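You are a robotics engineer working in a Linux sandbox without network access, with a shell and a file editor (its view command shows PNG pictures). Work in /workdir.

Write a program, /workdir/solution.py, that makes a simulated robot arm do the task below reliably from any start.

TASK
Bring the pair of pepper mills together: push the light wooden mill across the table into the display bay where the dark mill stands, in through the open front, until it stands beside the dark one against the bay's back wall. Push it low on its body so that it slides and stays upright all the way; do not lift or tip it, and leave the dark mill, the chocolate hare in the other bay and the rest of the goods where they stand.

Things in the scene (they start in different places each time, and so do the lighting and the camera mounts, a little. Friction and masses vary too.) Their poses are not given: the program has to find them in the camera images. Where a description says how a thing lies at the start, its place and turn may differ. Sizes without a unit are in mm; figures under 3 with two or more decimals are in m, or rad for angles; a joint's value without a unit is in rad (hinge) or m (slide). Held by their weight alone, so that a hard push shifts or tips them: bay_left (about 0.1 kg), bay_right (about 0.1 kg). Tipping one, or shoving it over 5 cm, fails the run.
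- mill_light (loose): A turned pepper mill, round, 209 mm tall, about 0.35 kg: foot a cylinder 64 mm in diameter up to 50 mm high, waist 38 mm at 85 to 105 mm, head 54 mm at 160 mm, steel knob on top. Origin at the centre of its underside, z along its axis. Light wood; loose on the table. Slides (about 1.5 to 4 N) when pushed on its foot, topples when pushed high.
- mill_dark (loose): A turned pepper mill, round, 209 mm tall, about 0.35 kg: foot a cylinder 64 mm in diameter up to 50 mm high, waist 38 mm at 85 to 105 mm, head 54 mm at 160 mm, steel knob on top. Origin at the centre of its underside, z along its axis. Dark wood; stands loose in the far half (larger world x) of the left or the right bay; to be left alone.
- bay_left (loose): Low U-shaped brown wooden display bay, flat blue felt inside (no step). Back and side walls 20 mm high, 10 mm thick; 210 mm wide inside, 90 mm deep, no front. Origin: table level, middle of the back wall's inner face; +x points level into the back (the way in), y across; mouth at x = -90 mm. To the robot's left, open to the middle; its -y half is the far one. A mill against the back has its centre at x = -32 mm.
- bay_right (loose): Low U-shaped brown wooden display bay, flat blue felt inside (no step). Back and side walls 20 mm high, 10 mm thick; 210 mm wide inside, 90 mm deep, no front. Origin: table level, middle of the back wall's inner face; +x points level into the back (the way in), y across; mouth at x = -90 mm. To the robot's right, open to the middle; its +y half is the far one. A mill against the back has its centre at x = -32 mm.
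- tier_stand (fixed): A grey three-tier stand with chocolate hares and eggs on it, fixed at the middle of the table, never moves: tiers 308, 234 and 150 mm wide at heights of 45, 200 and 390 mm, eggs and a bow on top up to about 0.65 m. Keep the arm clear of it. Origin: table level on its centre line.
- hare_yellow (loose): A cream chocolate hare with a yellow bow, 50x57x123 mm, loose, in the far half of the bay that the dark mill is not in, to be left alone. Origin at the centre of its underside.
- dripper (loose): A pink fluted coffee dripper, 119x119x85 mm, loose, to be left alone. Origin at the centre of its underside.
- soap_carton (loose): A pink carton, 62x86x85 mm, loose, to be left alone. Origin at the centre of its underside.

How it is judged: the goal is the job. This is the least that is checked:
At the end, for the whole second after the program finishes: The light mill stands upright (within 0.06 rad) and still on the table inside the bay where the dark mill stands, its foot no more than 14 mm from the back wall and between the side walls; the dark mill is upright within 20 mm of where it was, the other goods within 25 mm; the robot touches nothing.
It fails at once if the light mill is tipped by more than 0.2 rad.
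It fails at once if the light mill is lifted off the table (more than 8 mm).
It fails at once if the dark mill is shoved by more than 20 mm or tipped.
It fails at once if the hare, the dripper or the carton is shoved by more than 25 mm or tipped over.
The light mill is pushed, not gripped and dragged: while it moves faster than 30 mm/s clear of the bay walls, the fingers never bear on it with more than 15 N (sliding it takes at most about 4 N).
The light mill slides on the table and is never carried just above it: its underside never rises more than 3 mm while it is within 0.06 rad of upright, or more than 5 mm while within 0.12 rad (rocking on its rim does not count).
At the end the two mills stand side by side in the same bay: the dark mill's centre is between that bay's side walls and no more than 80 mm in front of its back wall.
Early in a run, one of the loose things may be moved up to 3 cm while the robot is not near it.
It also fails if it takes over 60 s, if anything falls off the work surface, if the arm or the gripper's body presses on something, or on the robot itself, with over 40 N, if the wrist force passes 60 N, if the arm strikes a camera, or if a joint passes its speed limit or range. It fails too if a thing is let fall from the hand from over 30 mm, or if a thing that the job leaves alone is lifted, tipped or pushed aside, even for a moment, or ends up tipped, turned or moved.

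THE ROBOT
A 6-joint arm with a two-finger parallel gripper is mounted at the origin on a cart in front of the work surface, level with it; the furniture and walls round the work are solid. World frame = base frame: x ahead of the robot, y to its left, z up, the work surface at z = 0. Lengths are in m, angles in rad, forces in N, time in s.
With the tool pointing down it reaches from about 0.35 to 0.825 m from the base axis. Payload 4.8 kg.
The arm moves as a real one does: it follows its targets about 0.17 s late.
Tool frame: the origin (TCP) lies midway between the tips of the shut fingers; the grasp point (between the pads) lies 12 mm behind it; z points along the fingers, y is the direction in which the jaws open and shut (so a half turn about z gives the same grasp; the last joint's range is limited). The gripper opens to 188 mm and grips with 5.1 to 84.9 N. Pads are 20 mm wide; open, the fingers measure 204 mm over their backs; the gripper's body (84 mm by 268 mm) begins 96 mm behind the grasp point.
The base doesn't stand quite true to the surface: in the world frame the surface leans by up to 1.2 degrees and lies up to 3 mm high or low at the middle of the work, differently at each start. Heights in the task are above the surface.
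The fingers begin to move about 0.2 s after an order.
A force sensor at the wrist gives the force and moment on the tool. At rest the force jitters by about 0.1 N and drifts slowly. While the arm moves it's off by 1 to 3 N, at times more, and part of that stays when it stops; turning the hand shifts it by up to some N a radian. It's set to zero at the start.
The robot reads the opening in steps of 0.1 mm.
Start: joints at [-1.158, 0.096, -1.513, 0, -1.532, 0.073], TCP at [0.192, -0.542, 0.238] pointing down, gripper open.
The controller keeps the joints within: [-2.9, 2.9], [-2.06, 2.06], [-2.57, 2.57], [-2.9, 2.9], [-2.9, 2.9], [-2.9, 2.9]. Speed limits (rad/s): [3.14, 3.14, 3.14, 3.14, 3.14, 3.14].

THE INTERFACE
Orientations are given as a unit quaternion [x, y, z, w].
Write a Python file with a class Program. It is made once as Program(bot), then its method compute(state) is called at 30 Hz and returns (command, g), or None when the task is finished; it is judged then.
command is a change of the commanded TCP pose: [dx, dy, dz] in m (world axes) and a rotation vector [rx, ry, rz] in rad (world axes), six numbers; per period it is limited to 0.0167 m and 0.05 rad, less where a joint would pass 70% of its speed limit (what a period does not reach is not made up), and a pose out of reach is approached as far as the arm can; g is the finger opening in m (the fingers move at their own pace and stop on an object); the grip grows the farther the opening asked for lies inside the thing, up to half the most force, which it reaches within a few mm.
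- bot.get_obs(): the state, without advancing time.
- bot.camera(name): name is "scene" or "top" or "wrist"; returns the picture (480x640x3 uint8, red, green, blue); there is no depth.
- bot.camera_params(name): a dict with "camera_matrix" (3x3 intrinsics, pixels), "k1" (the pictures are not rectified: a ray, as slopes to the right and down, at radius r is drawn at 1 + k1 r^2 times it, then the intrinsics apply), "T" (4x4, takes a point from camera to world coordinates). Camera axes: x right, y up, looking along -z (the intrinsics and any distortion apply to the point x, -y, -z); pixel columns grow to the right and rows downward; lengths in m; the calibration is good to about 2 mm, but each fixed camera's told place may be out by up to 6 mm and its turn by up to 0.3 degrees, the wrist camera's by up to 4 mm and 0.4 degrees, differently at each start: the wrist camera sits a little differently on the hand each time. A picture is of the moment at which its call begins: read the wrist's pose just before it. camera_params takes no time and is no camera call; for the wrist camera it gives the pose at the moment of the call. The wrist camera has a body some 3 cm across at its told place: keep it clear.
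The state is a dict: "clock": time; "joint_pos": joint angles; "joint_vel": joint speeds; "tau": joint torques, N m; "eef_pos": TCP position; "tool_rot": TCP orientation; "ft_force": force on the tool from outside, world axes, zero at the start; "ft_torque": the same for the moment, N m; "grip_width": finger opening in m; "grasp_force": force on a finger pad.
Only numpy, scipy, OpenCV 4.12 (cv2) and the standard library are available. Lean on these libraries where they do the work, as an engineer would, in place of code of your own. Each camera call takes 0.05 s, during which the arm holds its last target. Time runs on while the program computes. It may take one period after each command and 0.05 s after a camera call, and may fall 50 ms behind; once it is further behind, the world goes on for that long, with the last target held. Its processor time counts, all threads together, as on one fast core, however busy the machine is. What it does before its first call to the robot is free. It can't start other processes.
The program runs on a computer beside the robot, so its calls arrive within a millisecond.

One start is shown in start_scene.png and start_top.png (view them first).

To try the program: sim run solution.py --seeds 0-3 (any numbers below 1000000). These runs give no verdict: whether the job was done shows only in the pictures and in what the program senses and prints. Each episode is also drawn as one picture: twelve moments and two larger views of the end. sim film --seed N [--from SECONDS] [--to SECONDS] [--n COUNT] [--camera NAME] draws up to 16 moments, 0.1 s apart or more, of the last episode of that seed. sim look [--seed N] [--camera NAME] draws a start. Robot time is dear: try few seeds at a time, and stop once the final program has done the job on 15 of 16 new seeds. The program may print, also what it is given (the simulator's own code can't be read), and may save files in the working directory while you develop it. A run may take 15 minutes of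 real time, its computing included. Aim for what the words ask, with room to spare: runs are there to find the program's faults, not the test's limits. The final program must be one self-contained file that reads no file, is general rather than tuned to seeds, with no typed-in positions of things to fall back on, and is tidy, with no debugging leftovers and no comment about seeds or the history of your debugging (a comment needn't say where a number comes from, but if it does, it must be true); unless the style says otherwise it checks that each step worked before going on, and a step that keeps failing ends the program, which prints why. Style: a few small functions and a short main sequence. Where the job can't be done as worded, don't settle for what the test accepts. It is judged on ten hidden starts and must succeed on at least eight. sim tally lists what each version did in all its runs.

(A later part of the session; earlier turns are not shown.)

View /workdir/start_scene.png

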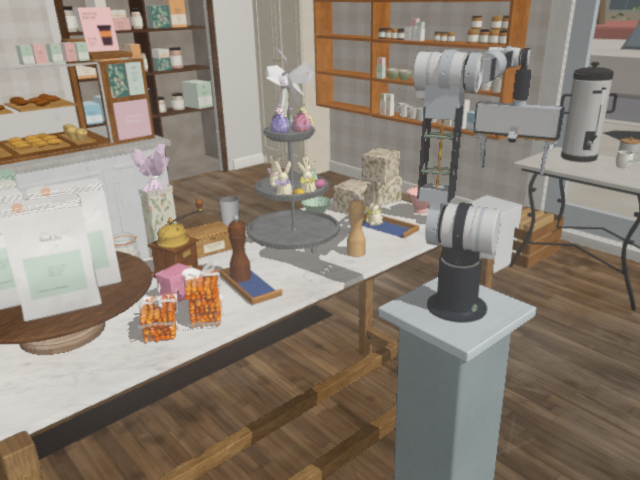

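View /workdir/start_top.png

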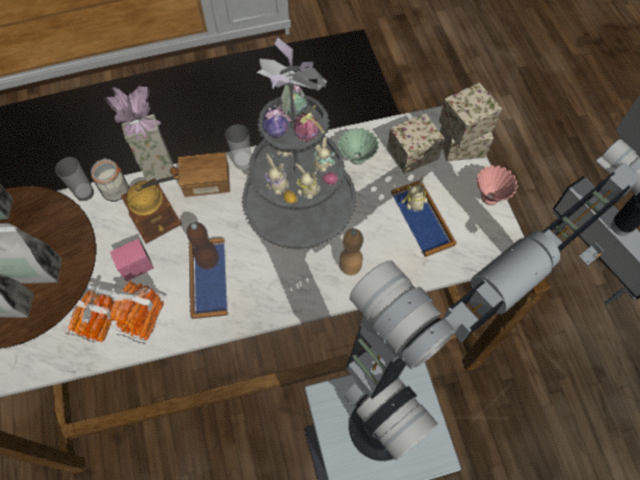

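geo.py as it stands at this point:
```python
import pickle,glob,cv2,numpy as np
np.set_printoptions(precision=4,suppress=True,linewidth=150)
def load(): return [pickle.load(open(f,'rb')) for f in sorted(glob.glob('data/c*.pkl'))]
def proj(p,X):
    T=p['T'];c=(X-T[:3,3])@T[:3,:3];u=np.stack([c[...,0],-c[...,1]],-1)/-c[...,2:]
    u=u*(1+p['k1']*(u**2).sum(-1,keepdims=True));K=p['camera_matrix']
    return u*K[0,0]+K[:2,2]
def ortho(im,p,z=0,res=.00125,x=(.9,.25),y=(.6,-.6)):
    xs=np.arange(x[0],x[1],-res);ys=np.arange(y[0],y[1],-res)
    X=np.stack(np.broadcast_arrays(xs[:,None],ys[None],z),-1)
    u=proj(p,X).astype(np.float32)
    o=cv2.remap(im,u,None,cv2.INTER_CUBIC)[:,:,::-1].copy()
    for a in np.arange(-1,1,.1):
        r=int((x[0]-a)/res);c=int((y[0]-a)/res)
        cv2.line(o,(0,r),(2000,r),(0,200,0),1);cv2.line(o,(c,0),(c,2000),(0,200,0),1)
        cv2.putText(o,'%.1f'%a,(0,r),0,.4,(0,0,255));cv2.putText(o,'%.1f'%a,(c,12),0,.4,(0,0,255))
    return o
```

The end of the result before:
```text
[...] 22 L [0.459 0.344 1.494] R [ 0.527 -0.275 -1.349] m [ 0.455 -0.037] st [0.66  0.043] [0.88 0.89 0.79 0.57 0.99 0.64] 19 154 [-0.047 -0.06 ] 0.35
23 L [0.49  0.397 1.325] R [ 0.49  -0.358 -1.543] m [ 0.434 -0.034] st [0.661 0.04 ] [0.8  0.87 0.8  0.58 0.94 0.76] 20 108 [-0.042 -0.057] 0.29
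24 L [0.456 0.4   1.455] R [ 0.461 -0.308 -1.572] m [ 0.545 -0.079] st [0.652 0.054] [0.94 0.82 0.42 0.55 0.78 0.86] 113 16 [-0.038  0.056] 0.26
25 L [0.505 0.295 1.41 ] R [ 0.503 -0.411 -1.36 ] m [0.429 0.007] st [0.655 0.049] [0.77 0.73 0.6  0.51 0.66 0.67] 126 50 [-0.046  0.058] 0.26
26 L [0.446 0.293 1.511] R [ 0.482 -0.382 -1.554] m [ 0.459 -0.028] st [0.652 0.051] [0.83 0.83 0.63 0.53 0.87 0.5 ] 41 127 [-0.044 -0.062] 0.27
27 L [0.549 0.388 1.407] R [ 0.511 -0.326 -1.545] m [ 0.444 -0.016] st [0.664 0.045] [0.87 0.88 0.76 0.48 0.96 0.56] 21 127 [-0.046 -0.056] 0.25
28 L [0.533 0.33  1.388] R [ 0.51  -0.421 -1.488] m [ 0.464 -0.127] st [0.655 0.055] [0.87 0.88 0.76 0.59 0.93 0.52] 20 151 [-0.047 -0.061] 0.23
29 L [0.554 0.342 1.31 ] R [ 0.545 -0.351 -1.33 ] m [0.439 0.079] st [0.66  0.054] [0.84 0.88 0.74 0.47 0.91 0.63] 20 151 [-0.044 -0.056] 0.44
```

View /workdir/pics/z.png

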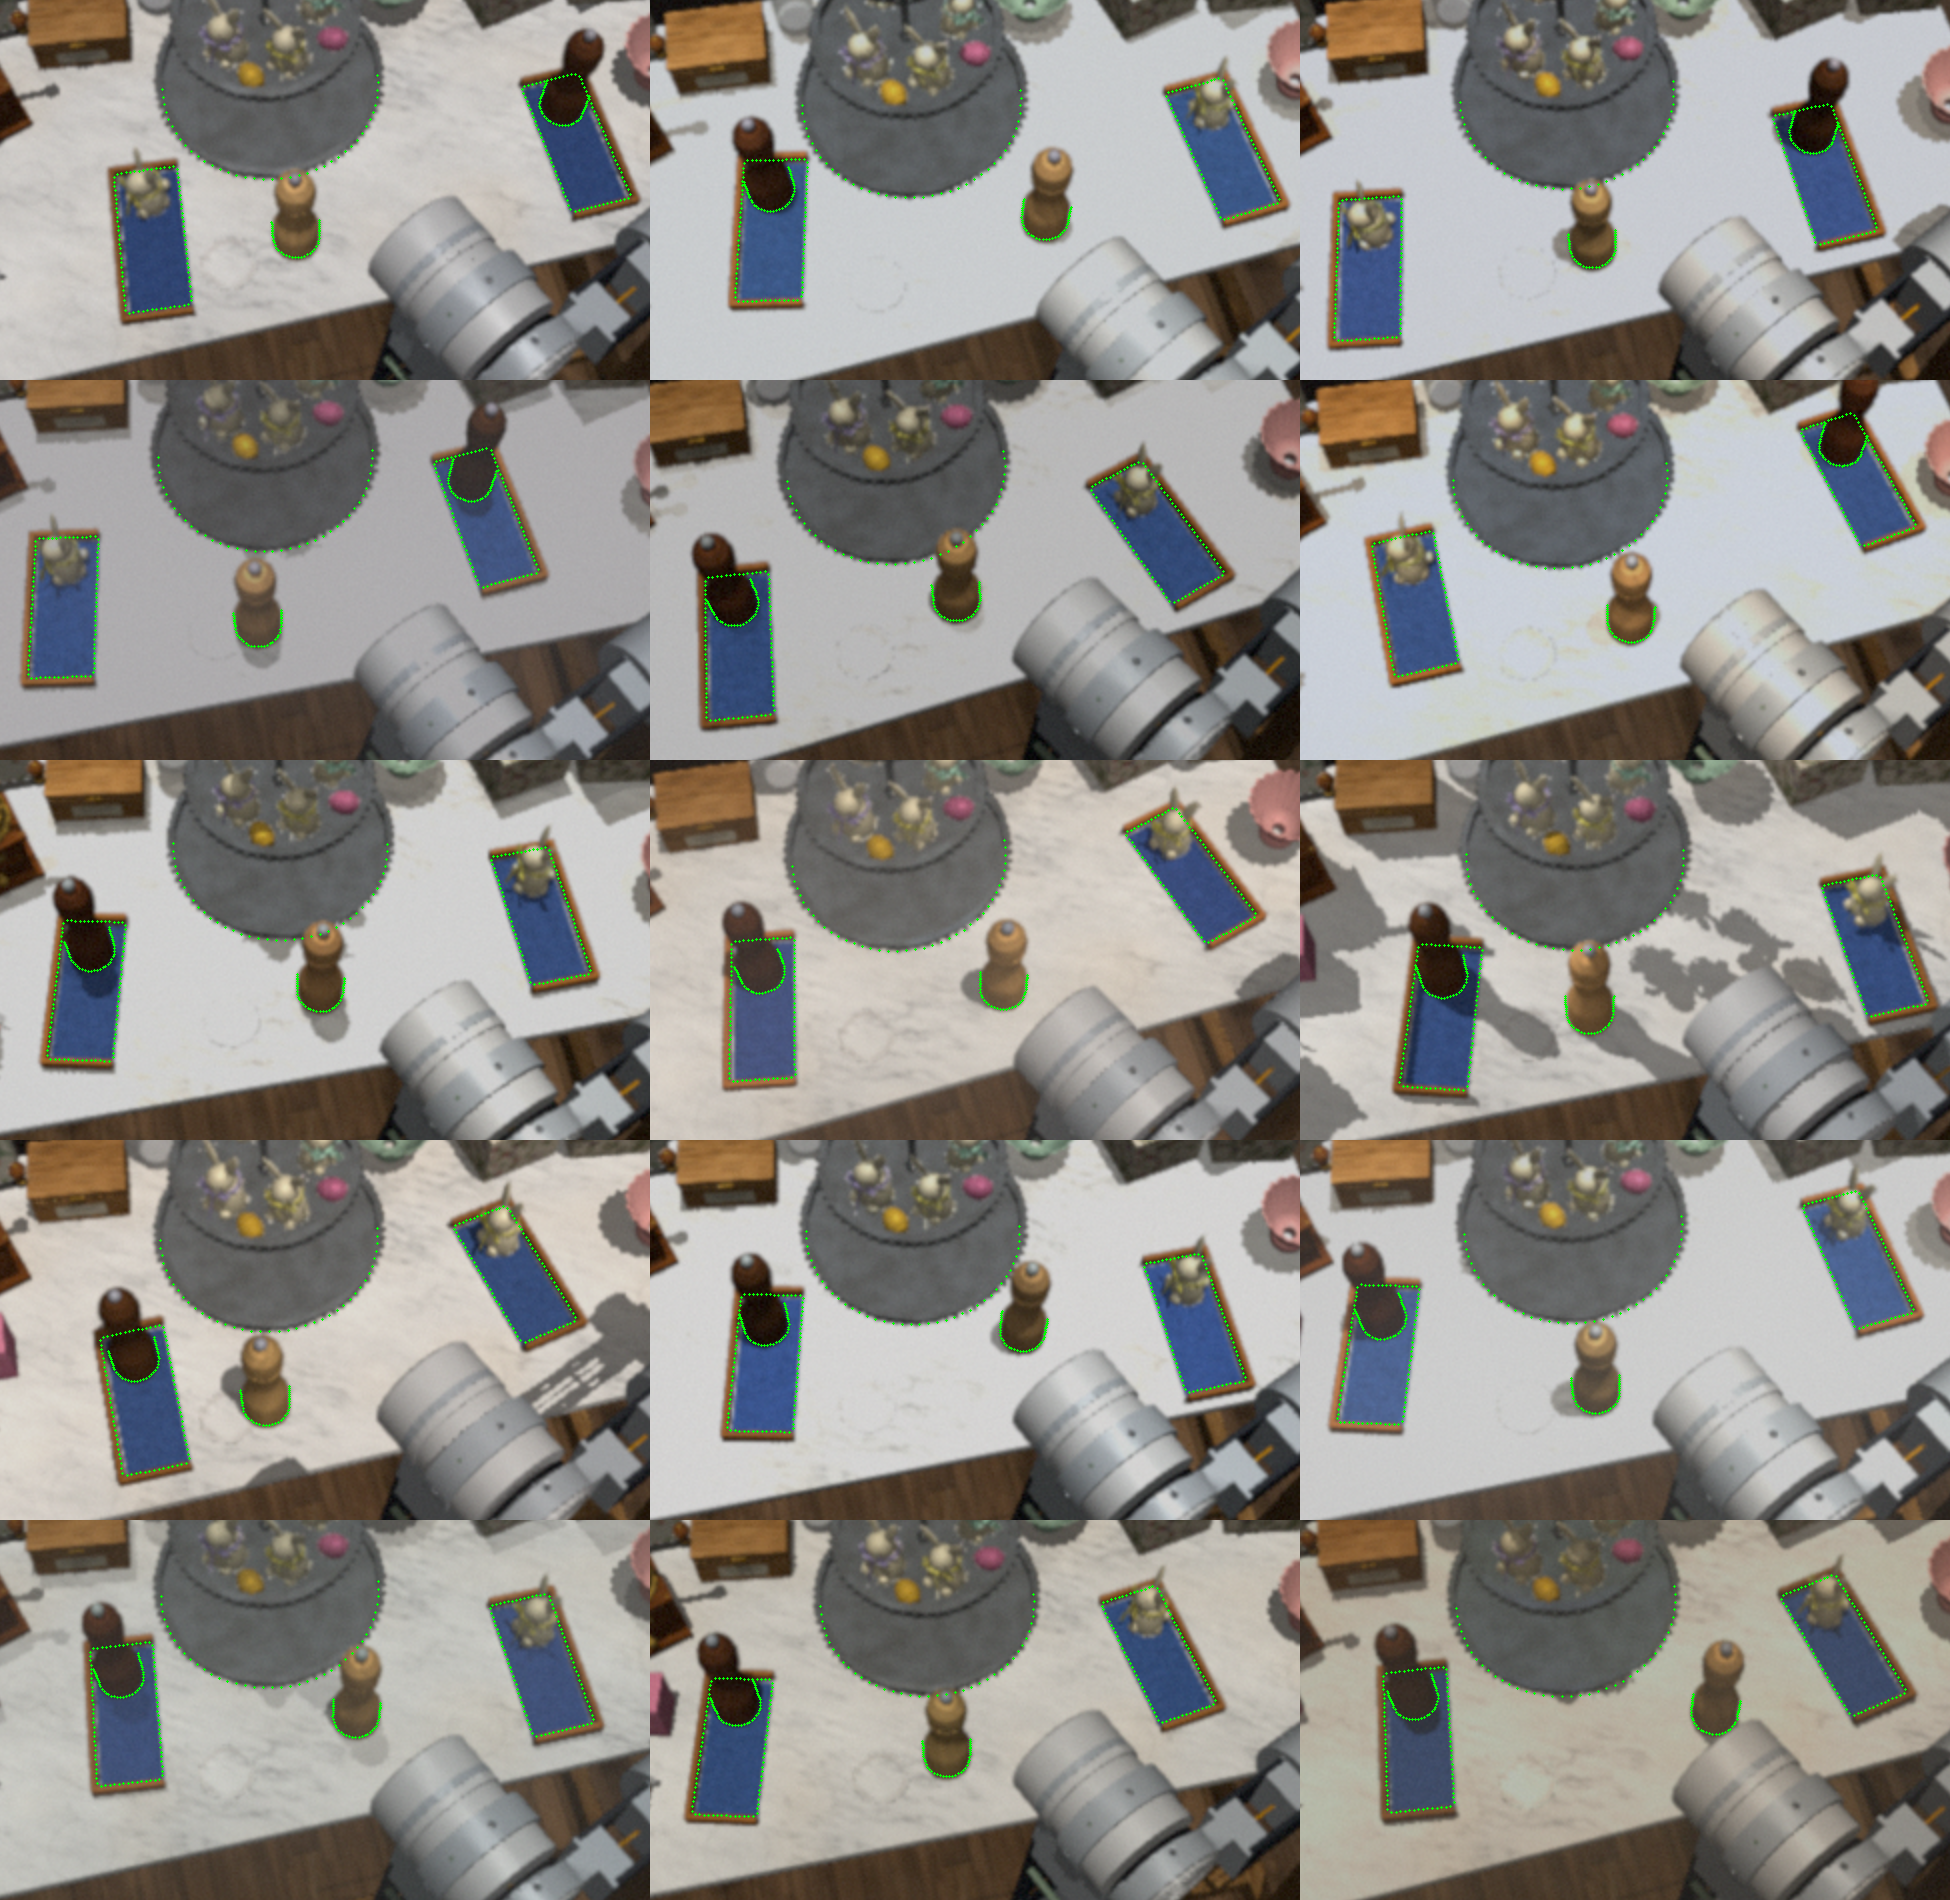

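```bash
cd /workdir; python3 -c "
from geo import *
D=load()
a=np.hstack([cv2.resize(D[k]['top'][160:350,170:495,::-1],None,fx=2,fy=2) for k in (20,21,24)])
log,ims=pickle.load(open('data/kin.pkl','rb'))
b=np.hstack([cv2.resize(x[:,:,::-1],(650,650),interpolation=0) for x in (ims[0][2][230:360,0:130],D[1]['wrist'][220:350,0:130],D[8]['wrist'][210:340,0:130])])
cv2.imwrite('pics/z.png',np.vstack([a,b]))"
```

View /workdir/pics/z.png

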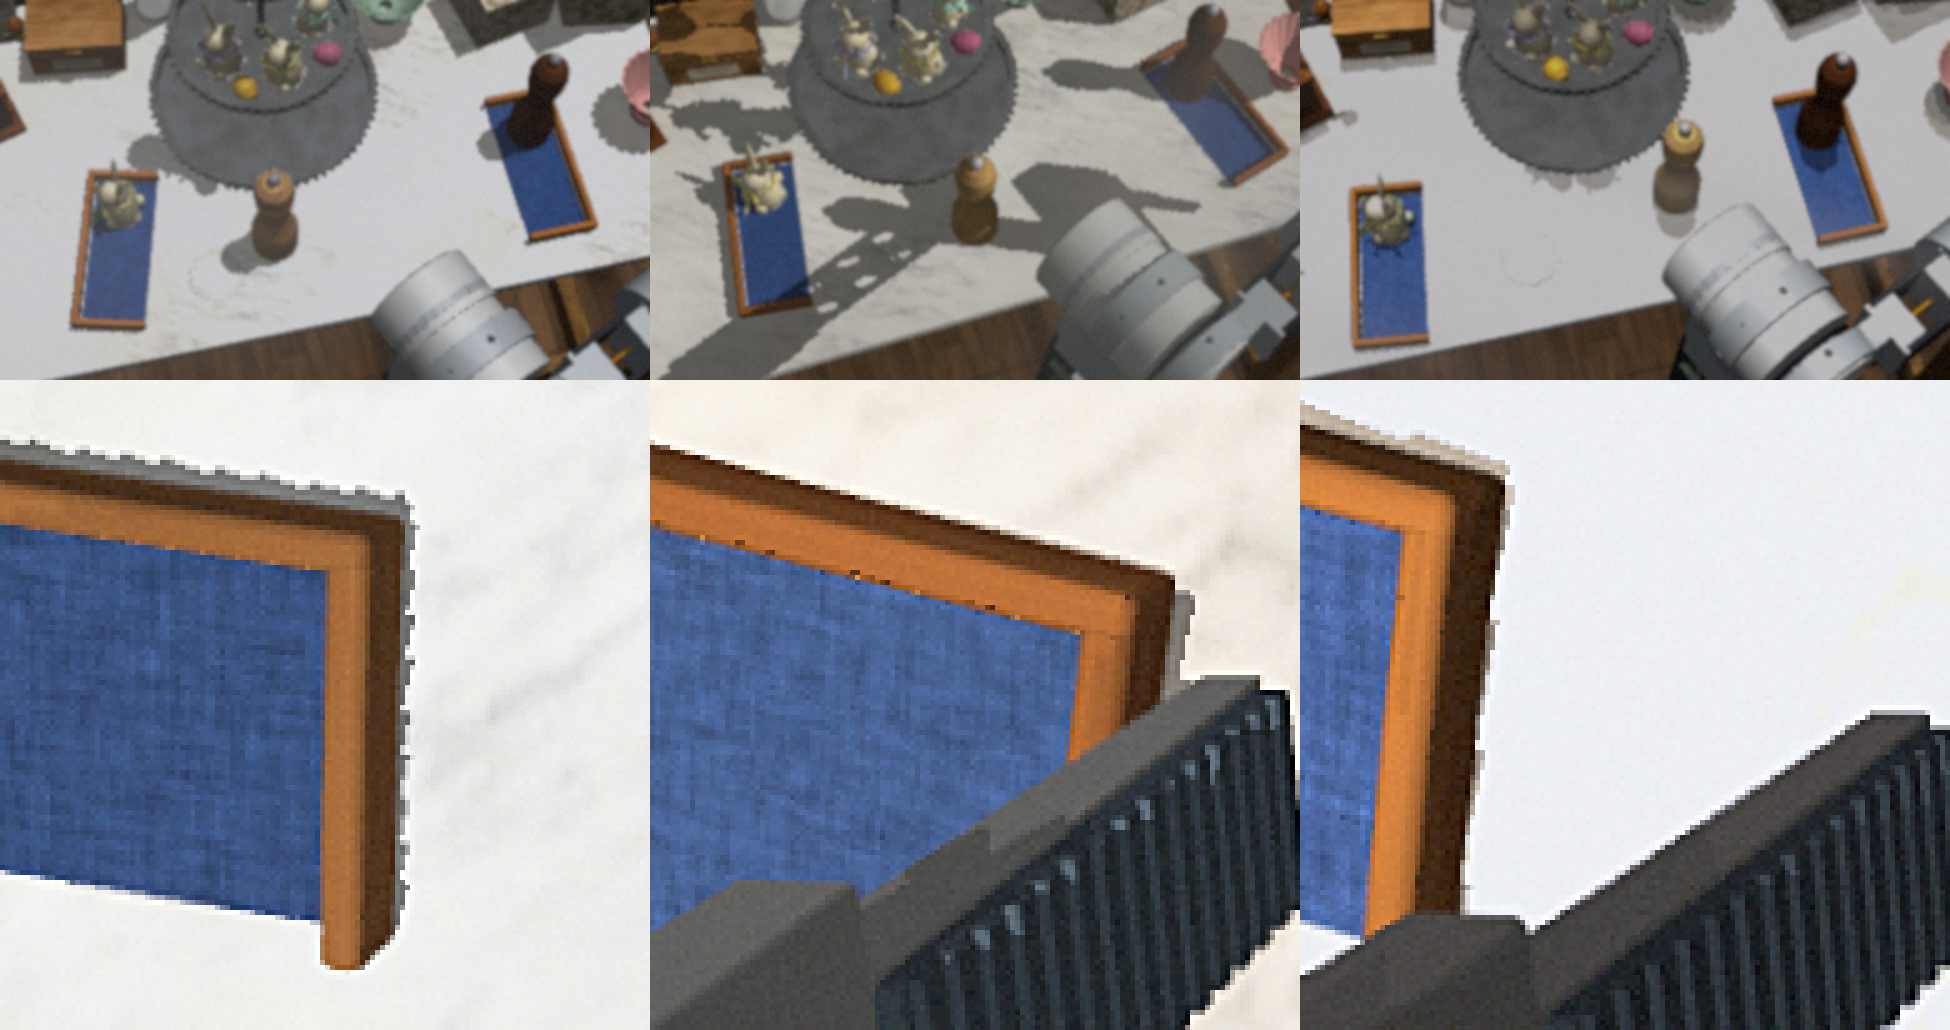

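```bash
cd /workdir; cat > mc.py <<'E'
import numpy as np, itertools
from scipy.spatial.transform import Rotation as R
np.set_printoptions(precision=3,suppress=True,linewidth=160)
def h(a): return np.array([np.cos(a),np.sin(a),0.])
g=np.array(np.meshgrid([-.042,0,.042],np.linspace(-.134,.134,13),np.linspace(-.215,-.108,6))).reshape(3,-1).T
body=g[(abs(g[:,0])>.04)|(abs(g[:,1])>.13)|(g[:,2]>-.11)]
cam=np.array([[.085,-.014,-.2],[.07,-.014,-.185]])
fing=np.array([[x,s*y,z] for x in(-.01,.01) for s in(1,-1) for y,z in((.033,0),(.037,-.04),(.055,-.08),(.07,-.105))])
HP=np.r_[body,cam];W=.05
def ori(side,yaw,tilt,roll):
    return (R.from_euler('z',side*(np.pi/2-yaw))*R.from_euler('x',-side*roll)*R.from_euler('y',-tilt)*R.from_euler('x',np.pi)).as_matrix()
def cyl(P,C):
    d=np.linalg.norm(P[...,None,:2]-C[:,:2],axis=-1)-C[:,2];v=np.maximum(C[:,3]-P[...,2:],P[...,2:]-C[:,4])
    return (np.hypot(np.maximum(d,0),np.maximum(v,0))+np.minimum(np.maximum(d,v),0)).min(-2)
def millc(p): return [[*p[:2],.032,0,.065],[*p[:2],.022,0,.14],[*p[:2],.027,.135,.195],[*p[:2],.008,0,.21]]
ST=np.array([.66,.047,0])
def scene(r):
    while 1:
        m=np.array([r.uniform(.42,.49),r.uniform(-.13,.12),0])
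        if np.linalg.norm(m-ST)>.2: break
    if r.random()<.25:
        for _ in range(50):
            q=m+.03*h(r.uniform(0,6.3))
            if np.linalg.norm(q-ST)>.193: m=q;break
    B={1:np.array([r.uniform(.445,.555),r.uniform(.29,.415),0,r.uniform(1.3,1.58)]),-1:np.array([r.uniform(.445,.555),-r.uniform(.275,.43),0,-r.uniform(1.3,1.58)])}
    s=r.choice([1,-1])
    far=lambda s:B[s][:3]-.044*h(B[s][3])-s*.058*h(B[s][3]+np.pi/2)
    return m,B,s,far(s),far(-s)
def obst(dark,hare):
    return np.array([[*ST[:2],.154,0,.05],[*ST[:2],.117,.175,.33],[*ST[:2],.08,.36,.65],[*hare[:2],.033,0,.125]]+millc(dark))
def ev(m,Rm,C,back=0,hd=None):
    f=Rm[:,1].copy();f[2]=0;w=W*np.linalg.norm(f);f/=np.linalg.norm(f);n=np.array([-f[1],f[0],0]);n*=np.sign(n@Rm[:,0])
    tcp=m-n*(np.sqrt(.032**2-w*w/4)+back)-.01*Rm[:,0]*[1,1,0]
    tcp[2]=.007-(fing@Rm.T)[:,2].min()
    P=tcp+HP@Rm.T;F=tcp+fing@Rm.T
    d=np.minimum(cyl(P,C),cyl(F,C)+.008)
    own=cyl(P,np.array(millc(m))).min()
    wr=tcp-.369*Rm[:,2]
    return np.array([d[0],min(d[1:3]),d[3],d[4:].min(),own,P[:,2].min()-.02,np.linalg.norm(wr-[0,0,.244])-.30])
def route(m,B,s,lane):
    b=B[s];u=h(b[3]);v=s*h(b[3]+np.pi/2)
    e=b[:3]-.13*u+.04*v;f=b[:3]-.032*u+.04*v
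    pts=[m,e,f]
    t=np.clip((ST-m)@(e-m)/((e-m)@(e-m)),0,1);c=m+t*(e-m)
    if 0.2<t<.8 and np.linalg.norm(c-ST)<lane: pts.insert(1,ST+(c-ST)/np.linalg.norm(c-ST)*lane)
    return pts
def run(rule,N=300,lane=.215):
    r=np.random.default_rng(0);res=[]
    for _ in range(N):
        m,B,s,dk,hr=scene(r);C=obst(dk,hr);p=route(m,B,s,lane)
        dirs=[np.arctan2((b-a)[0],s*(b-a)[1]) for a,b in zip(p,p[1:])]
        post=rule(p,dirs,s)
        o=[np.r_[ev(m,ori(s,*post[0]),C,.025),1]]
        for i in range(len(p)-1):
            for t in np.linspace(0,1,5):
                q=post[i]*(1-t)+post[i+1]*t
                o.append(np.r_[ev(p[i]*(1-t)+p[i+1]*t,ori(s,*q),C),(np.radians(50)-abs(q[0]-dirs[i]))/10*5.73/10])
        res.append(np.min(o,0))
    return np.array(res)
if __name__=='__main__':
    print('tier1 tier2 hare dark own floor reach dev(deg)')
    for tilt,roll,dl,cap in itertools.product((27,35),(0,10,18),(0,15),(20,)):
        def rule(p,dirs,s):
            y=np.r_[dirs[0],(np.array(dirs[1:])+dirs[:-1])/2,dirs[-1]]
            return [np.radians([np.clip(np.degrees(a)+dl,-10,cap),tilt,roll]) for a in y]
        r=run(rule,200)*1e3
        print(tilt,roll,dl,cap,np.percentile(r,2,axis=0).round(),(r<0).mean(0).round(2),(r[:,:7].min(1)<8).mean())
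E
python3 -c "
from mc import *
print(ori(1,0,.5,.3),ori(-1,0,.5,.3))"; time python3 mc.py
```

```text
[[-0.142  0.955  0.259]
 [ 0.878 -0.     0.479]
 [ 0.458  0.296 -0.838]] [[-0.142 -0.955  0.259]
 [-0.878 -0.    -0.479]
 [ 0.458 -0.296 -0.838]]
tier1 tier2 hare dark own floor reach dev(deg)
27 0 0 20 [  1. -47. -17.   8.  16.  69.  82.  29.] [0.   0.97 0.1  0.   0.   0.   0.   0.  ] 1.0
27 0 15 20 [  8. -47. -22.  14.  16.  69.  54.  16.] [0.   0.78 0.13 0.   0.   0.   0.   0.  ] 0.905
27 10 0 20 [  9. -50. -12.   3.  14.  50.  29.  29.] [0.   0.7  0.08 0.   0.   0.   0.   0.  ] 1.0
27 10 15 20 [ 15. -35. -11.  11.  14.  50.   4.  16.] [0.   0.26 0.09 0.   0.   0.   0.01 0.  ] 0.66
27 18 0 20 [  9. -34.  -5.   3.  16.  33. -14.  29.] [0.   0.28 0.04 0.   0.   0.   0.06 0.  ] 1.0
27 18 15 20 [ 16. -16.  -3.  11.  16.  33. -37.  16.] [0.   0.1  0.02 0.   0.   0.   0.45 0.  ] 0.745
35 0 0 20 [  1. -38. -25.  20.  30.  57.  66.  29.] [0.02 0.96 0.18 0.   0.   0.   0.   0.  ] 0.99
35 0 15 20 [  8. -38. -29.  27.  30.  57.  30.  16.] [0.   0.64 0.18 0.   0.   0.   0.   0.  ] 0.855
35 10 0 20 [  9. -47. -22.  18.  29.  39.  18.  29.] [0.   0.71 0.12 0.   0.   0.   0.   0.  ] 0.86
35 10 15 20 [ 12. -35. -20.  26.  29.  39. -15.  16.] [0.   0.22 0.1  0.   0.   0.   0.1  0.  ] 0.65
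35 18 0 20 [  9. -34. -16.  18.  31.  22. -20.  29.] [0.   0.34 0.08 0.   0.   0.   0.11 0.  ] 0.745
35 18 15 20 [ 15. -18.  -7.  26.  31.  22. -52.  16.] [0.   0.12 0.06 0.   0.   0.   0.66 0.  ] 0.87

real	0m12.354s
user	0m12.878s
sys	0m0.040s
```

```bash
cd /workdir; cat > mc2.py <<'E'
from mc import *
from scipy.optimize import least_squares
import time
g=np.array(np.meshgrid([-.042,0,.042],np.linspace(-.134,.134,9),np.linspace(-.215,-.108,4))).reshape(3,-1).T
HP=np.r_[g[(g[:,0]>.04)&(g[:,2]>-.11)|(abs(g[:,1])>.13)|(g[:,0]<-.04)&(g[:,2]>-.11)],cam];print(len(HP))
def margins(K,s,C):
    t=np.linspace(0,len(K)-1,2*len(K)-1);k=np.array([np.interp(t,np.arange(len(K)),c) for c in K.T]).T
    k=np.r_[k[:1],k];back=np.r_[.02,np.zeros(len(k)-1)]
    hd=s*(np.pi/2-k[:,2]);Rm=(R.from_euler('ZXY',np.c_[hd,-s*k[:,4],-k[:,3]])*R.from_euler('x',np.pi)).as_matrix()
    n=np.c_[np.cos(hd),np.sin(hd),0*hd];m=np.c_[k[:,:2],0*hd]
    tcp=m-n*(.02+back[:,None])-.01*Rm[:,:,0]*[1,1,0];F=fing@Rm.transpose(0,2,1);tcp[:,2]=.007-F[...,2].min(1)
    P=tcp[:,None]+HP@Rm.transpose(0,2,1);F=F+tcp[:,None]
    d=np.minimum(cyl(P,C),cyl(F,C)+.008);own=cyl(P-m[:,None],np.array(millc([0,0]))).min(1)
    reach=np.linalg.norm(tcp-.369*Rm[:,:,2]-[0,0,.244],axis=1)-.29
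    dd=np.diff(K[:,:2],axis=0);di=np.arctan2(dd[:,0],s*dd[:,1]);dev=np.r_[K[:-1,2]-di,K[1:,2]-di]
    ms=np.linalg.norm(m-ST,axis=1)-.186+.01
    return [d[:,0],d[:,1:3].min(1),d[:,3],d[:,4:].min(1),own,P[...,2].min(1)-.02,reach,ms,(.87-abs(dev))*.0573,m[:,0]-.35]
r=np.random.default_rng(0);res=[];t0=time.time()
for it in range(120):
    m,B,s,dk,hr=scene(r);C=obst(dk,hr);p=route(m,B,s,0)
    K0=np.zeros((6,5));K0[:5,:2]=np.linspace(p[0],p[1],5)[:,:2];K0[5,:2]=p[2][:2];K0[:,2:]=[.2,.55,.15]
    fr=np.ones((6,5),bool);fr[:,1]=0;fr[[0,4,5],0]=0
    lo=np.tile([.3,0,-.6,.35,0],(6,1))[fr];hi=np.tile([.6,0,.8,.8,.32],(6,1))[fr]
    def K(x): k=K0.copy();k[fr]=x;return k
    f=lambda x:np.r_[np.exp(-np.concatenate(margins(K(x),s,C))/.015),.3*np.diff(K(x)[:,2:],axis=0).ravel()]
    o=least_squares(f,K0[fr],bounds=(lo,hi),x_scale=np.tile([.1,1,1,1,1],(6,1))[fr],max_nfev=25,ftol=1e-3)
    res.append([a.min() for a in margins(K(o.x),s,C)])
    if it<4 or min(res[-1])<.008: print(s,m,hr,np.round(res[-1],3));print(K(o.x).T)
res=np.array(res)*1e3;print((time.time()-t0)/120)
print('tier1 tier2 hare dark own floor reach millstand dev edge');print(np.percentile(res,[0,5,20,50],axis=0).round());print(np.percentile(res.min(1),[0,5,10,20,50]))
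E
OMP_NUM_THREADS=1 python3 mc2.py
```

```text
40
1 [ 0.494 -0.059  0.   ] [ 0.583 -0.315  0.   ] [0.029 0.03  0.083 0.05  0.033 0.03  0.037 0.021 0.019 0.061]
[[ 0.494  0.428  0.411  0.427  0.482  0.491]
 [-0.059  0.025  0.11   0.194  0.279  0.376]
 [-0.23  -0.13   0.192  0.289  0.448  0.379]
 [ 0.762  0.718  0.677  0.636  0.635  0.677]
 [ 0.     0.165  0.147  0.138  0.175  0.118]]
-1 [0.417 0.055 0.   ] [0.517 0.347 0.   ] [0.04  0.039 0.048 0.041 0.036 0.036 0.056 0.067 0.033 0.052]
[[ 0.417  0.406  0.402  0.402  0.406  0.431]
 [ 0.055 -0.015 -0.085 -0.155 -0.225 -0.32 ]
 [ 0.116  0.149  0.143  0.133  0.205  0.31 ]
 [ 0.687  0.676  0.656  0.662  0.706  0.773]
 [ 0.063  0.145  0.147  0.135  0.034  0.003]]
-1 [0.429 0.038 0.   ] [0.571 0.294 0.   ] [0.044 0.033 0.048 0.047 0.035 0.036 0.041 0.055 0.03  0.079]
[[ 0.429  0.429  0.436  0.463  0.502  0.51 ]
 [ 0.038 -0.036 -0.109 -0.182 -0.255 -0.353]
 [ 0.308  0.344  0.357  0.419  0.432  0.286]
 [ 0.715  0.695  0.66   0.648  0.66   0.735]
 [ 0.018  0.131  0.152  0.132  0.146  0.003]]
-1 [ 0.447 -0.096  0.   ] [0.554 0.277 0.   ] [0.045 0.029 0.142 0.045 0.035 0.037 0.04  0.08  0.031 0.097]
[[ 0.447  0.452  0.459  0.469  0.481  0.498]
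 [-0.096 -0.147 -0.197 -0.248 -0.298 -0.395]
 [ 0.425  0.356  0.344  0.363  0.311  0.308]
 [ 0.657  0.645  0.652  0.67   0.72   0.741]
 [ 0.154  0.16   0.143  0.121  0.034  0.023]]
-1 [ 0.472 -0.108  0.   ] [0.546 0.271 0.   ] [0.05  0.    0.17  0.029 0.001 0.023 0.018 0.068 0.004 0.043]
[[ 0.472  0.469  0.466  0.464  0.393  0.41 ]
 [-0.108 -0.12  -0.132 -0.143 -0.155 -0.251]
 [ 0.339  0.257  0.456 -0.6   -0.6    0.27 ]
 [ 0.541  0.594  0.426  0.361  0.549  0.719]
 [ 0.32   0.319  0.32   0.32   0.32   0.023]]
1 [ 0.479 -0.101  0.   ] [ 0.521 -0.264  0.   ] [0.05  0.024 0.003 0.047 0.012 0.036 0.037 0.043 0.028 0.083]
[[ 0.479  0.454  0.439  0.433  0.443  0.444]
 [-0.101 -0.035  0.03   0.096  0.162  0.26 ]
 [-0.033 -0.013  0.166  0.269  0.319  0.277]
 [ 0.426  0.655  0.632  0.61   0.625  0.633]
 [ 0.159  0.086  0.108  0.161  0.184  0.159]]
1 [ 0.469 -0.134  0.   ] [ 0.517 -0.237  0.   ] [0.04  0.032 0.002 0.039 0.013 0.033 0.042 0.039 0.02  0.068]
[[ 0.469  0.472  0.434  0.418  0.419  0.429]
 [-0.134 -0.058  0.019  0.096  0.172  0.27 ]
 [ 0.546 -0.081 -0.022  0.185  0.22   0.252]
 [ 0.47   0.467  0.74   0.685  0.653  0.674]
 [ 0.32   0.32   0.081  0.143  0.157  0.121]]
-1 [0.448 0.086 0.   ] [0.514 0.245 0.   ] [0.037 0.01  0.006 0.047 0.012 0.035 0.048 0.04  0.021 0.06 ]
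[[ 0.448  0.41   0.412  0.427  0.455  0.458]
 [ 0.086  0.014 -0.058 -0.13  -0.202 -0.3  ]
 [-0.209  0.025  0.273  0.319  0.294  0.237]
 [ 0.448  0.715  0.669  0.655  0.656  0.715]
 [ 0.23   0.113  0.156  0.117  0.153  0.051]]
0.22348783612251283
tier1 tier2 hare dark own floor reach millstand dev edge
[[22.  0.  2. 29.  1. 22. 18. 21.  4. 29.]
 [30. 17. 22. 38. 24. 28. 26. 28. 16. 40.]
 [37. 24. 38. 41. 30. 31. 34. 39. 21. 57.]
 [41. 29. 72. 46. 33. 35. 41. 54. 25. 69.]]
[ 0.145 13.468 15.505 19.29  24.411]
```

```bash
cd /workdir; cat > idle.py <<'E'
import numpy as np, cv2
class Program:
    def __init__(s, bot): s.bot=bot; s.g=s.run()
    def run(s):
        prev=None
        while s.bot.get_obs()['clock']<7:
            im=cv2.GaussianBlur(s.bot.camera('top').astype(np.float32),(0,0),1.5)
            if prev is not None:
                d=np.abs(im-prev).max(-1)>25; d[:,545:]=0
                if d.sum()>20: print('t %.1f'%s.bot.get_obs()['clock'],d.sum(),np.argwhere(d).mean(0).round())
            prev=im
            for i in range(14): yield np.zeros(6),.188
    def compute(s, st): return next(s.g,None)
E
sim run idle.py --seeds 0-7 | grep -v -e peaks -e drawn
cat > tch.py <<'E'
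import numpy as np
from scipy.spatial.transform import Rotation as R
class Program:
    def __init__(s, bot): s.bot=bot; s.g=s.run()
    def seg(s,dp,dr,n):
        for i in range(n): yield np.r_[dp,dr]*(1-np.cos(2*np.pi*(i+.5)/n))/n,.05
        for i in range(12): yield np.zeros(6),.05
    def run(s):
        yield from s.seg([.2,.36,0],[0,0,-.35],60)
        yield from s.seg([0,0,-.21],[-.5,0,0],45)
        f0=s.st['ft_force'][2]
        while s.st['ft_force'][2]-f0<3 and s.st['eef_pos'][2]>-.01:
            print('%.2f %.4f'%(s.st['clock'],s.st['eef_pos'][2]),s.st['ft_force'].round(1))
            yield np.array([0,0,-.01/30,0,0,0]),.05
        for i in range(10):
            print('  %.2f %.4f'%(s.st['clock'],s.st['eef_pos'][2]),s.st['ft_force'].round(1))
            yield np.zeros(6),.05
    def compute(s, st): s.st=st; return next(s.g,None)
E
sim run tch.py --seeds 3-3 | awk 'NR<4||NR%3==0||/^      /'
```

```text
seed 0: ran (8.53 s)
seed 1: ran (8.53 s)
seed 2: ran (8.53 s)
seed 3: ran (8.53 s)
seed 4: ran (8.53 s)
seed 5: ran (8.53 s)
seed 6: ran (8.53 s)
seed 7: ran (8.53 s)
8 run
seed 3: ran (9.13 s)
  peaks (forces smoothed over 0.04 s; joint_speed as a share of its limit): {'wrist_N': 11.75, 'joint_speed': 0.38}
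  printed:
    4.37 0.0287 [-0.5  0.1 -1.6]
    4.47 0.0283 [-0.5  0.2 -1.4]
    4.57 0.0274 [-0.6  0.2 -1.5]
    4.67 0.0264 [-0.4  0.3 -1.6]
    4.77 0.0254 [-0.8  0.3 -1.9]
    4.87 0.0244 [-0.6  0.7 -1.7]
    4.97 0.0234 [-0.7  0.2 -1.9]
    5.07 0.0224 [ 0.  -0.1 -1.8]
    5.17 0.0214 [-0.2  0.1 -2.1]
    5.27 0.0204 [-0.   0.2 -2.3]
    5.37 0.0194 [-0.   0.3 -1.8]
    5.47 0.0184 [-0.3  0.2 -2. ]
    5.57 0.0174 [ 0.1  0.2 -1.8]
    5.67 0.0164 [-0.1  0.1 -1.7]
    5.77 0.0154 [-0.1  0.1 -1.6]
    5.87 0.0144 [-0.   0.3 -1.8]
    5.97 0.0134 [-0.   0.3 -1.9]
    6.07 0.0124 [-0.3  0.1 -1.8]
    6.17 0.0114 [-0.3  0.2 -1.7]
    6.27 0.0104 [-0.3  0.5 -1.7]
    6.37 0.0094 [-0.2  0.4 -1.8]
    6.47 0.0084 [-0.2  0.1 -1.7]
    6.57 0.0074 [-0.3  0.4 -1.4]
    6.67 0.0064 [-0.1  0.5 -1.4]
    6.77 0.0054 [-0.1  0.5 -1.4]
    6.87 0.0044 [-0.4  0.2 -1.9]
    6.97 0.0034 [-0.4  0.4 -1.8]
    7.07 0.0024 [-0.4 -0.2 -1.5]
    7.17 0.0014 [-0.5 -0.2 -2. ]
    7.27 0.0004 [-0.2 -0.1 -1.9]
    7.37 -0.0006 [-0.3 -0.1 -1.8]
    7.47 -0.0014 [-1.   0.7  0.1]
      7.50 -0.0015 [-1.5  1.2  1.6]
      7.53 -0.0017 [-2.1  1.9  3.3]
      7.57 -0.0018 [-2.9  2.9  5.1]
      7.60 -0.0019 [-3.1  3.7  6.6]
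      7.63 -0.0019 [-3.1  4.5  7.4]
      7.67 -0.0019 [-3.3  4.8  8.1]
      7.70 -0.0019 [-3.4  5.1  8.5]
      7.73 -0.0020 [-3.3  5.2  8.8]
      7.77 -0.0020 [-3.3  5.5  8.9]
      7.80 -0.0020 [-3.4  5.4  8.9]
1 run
```

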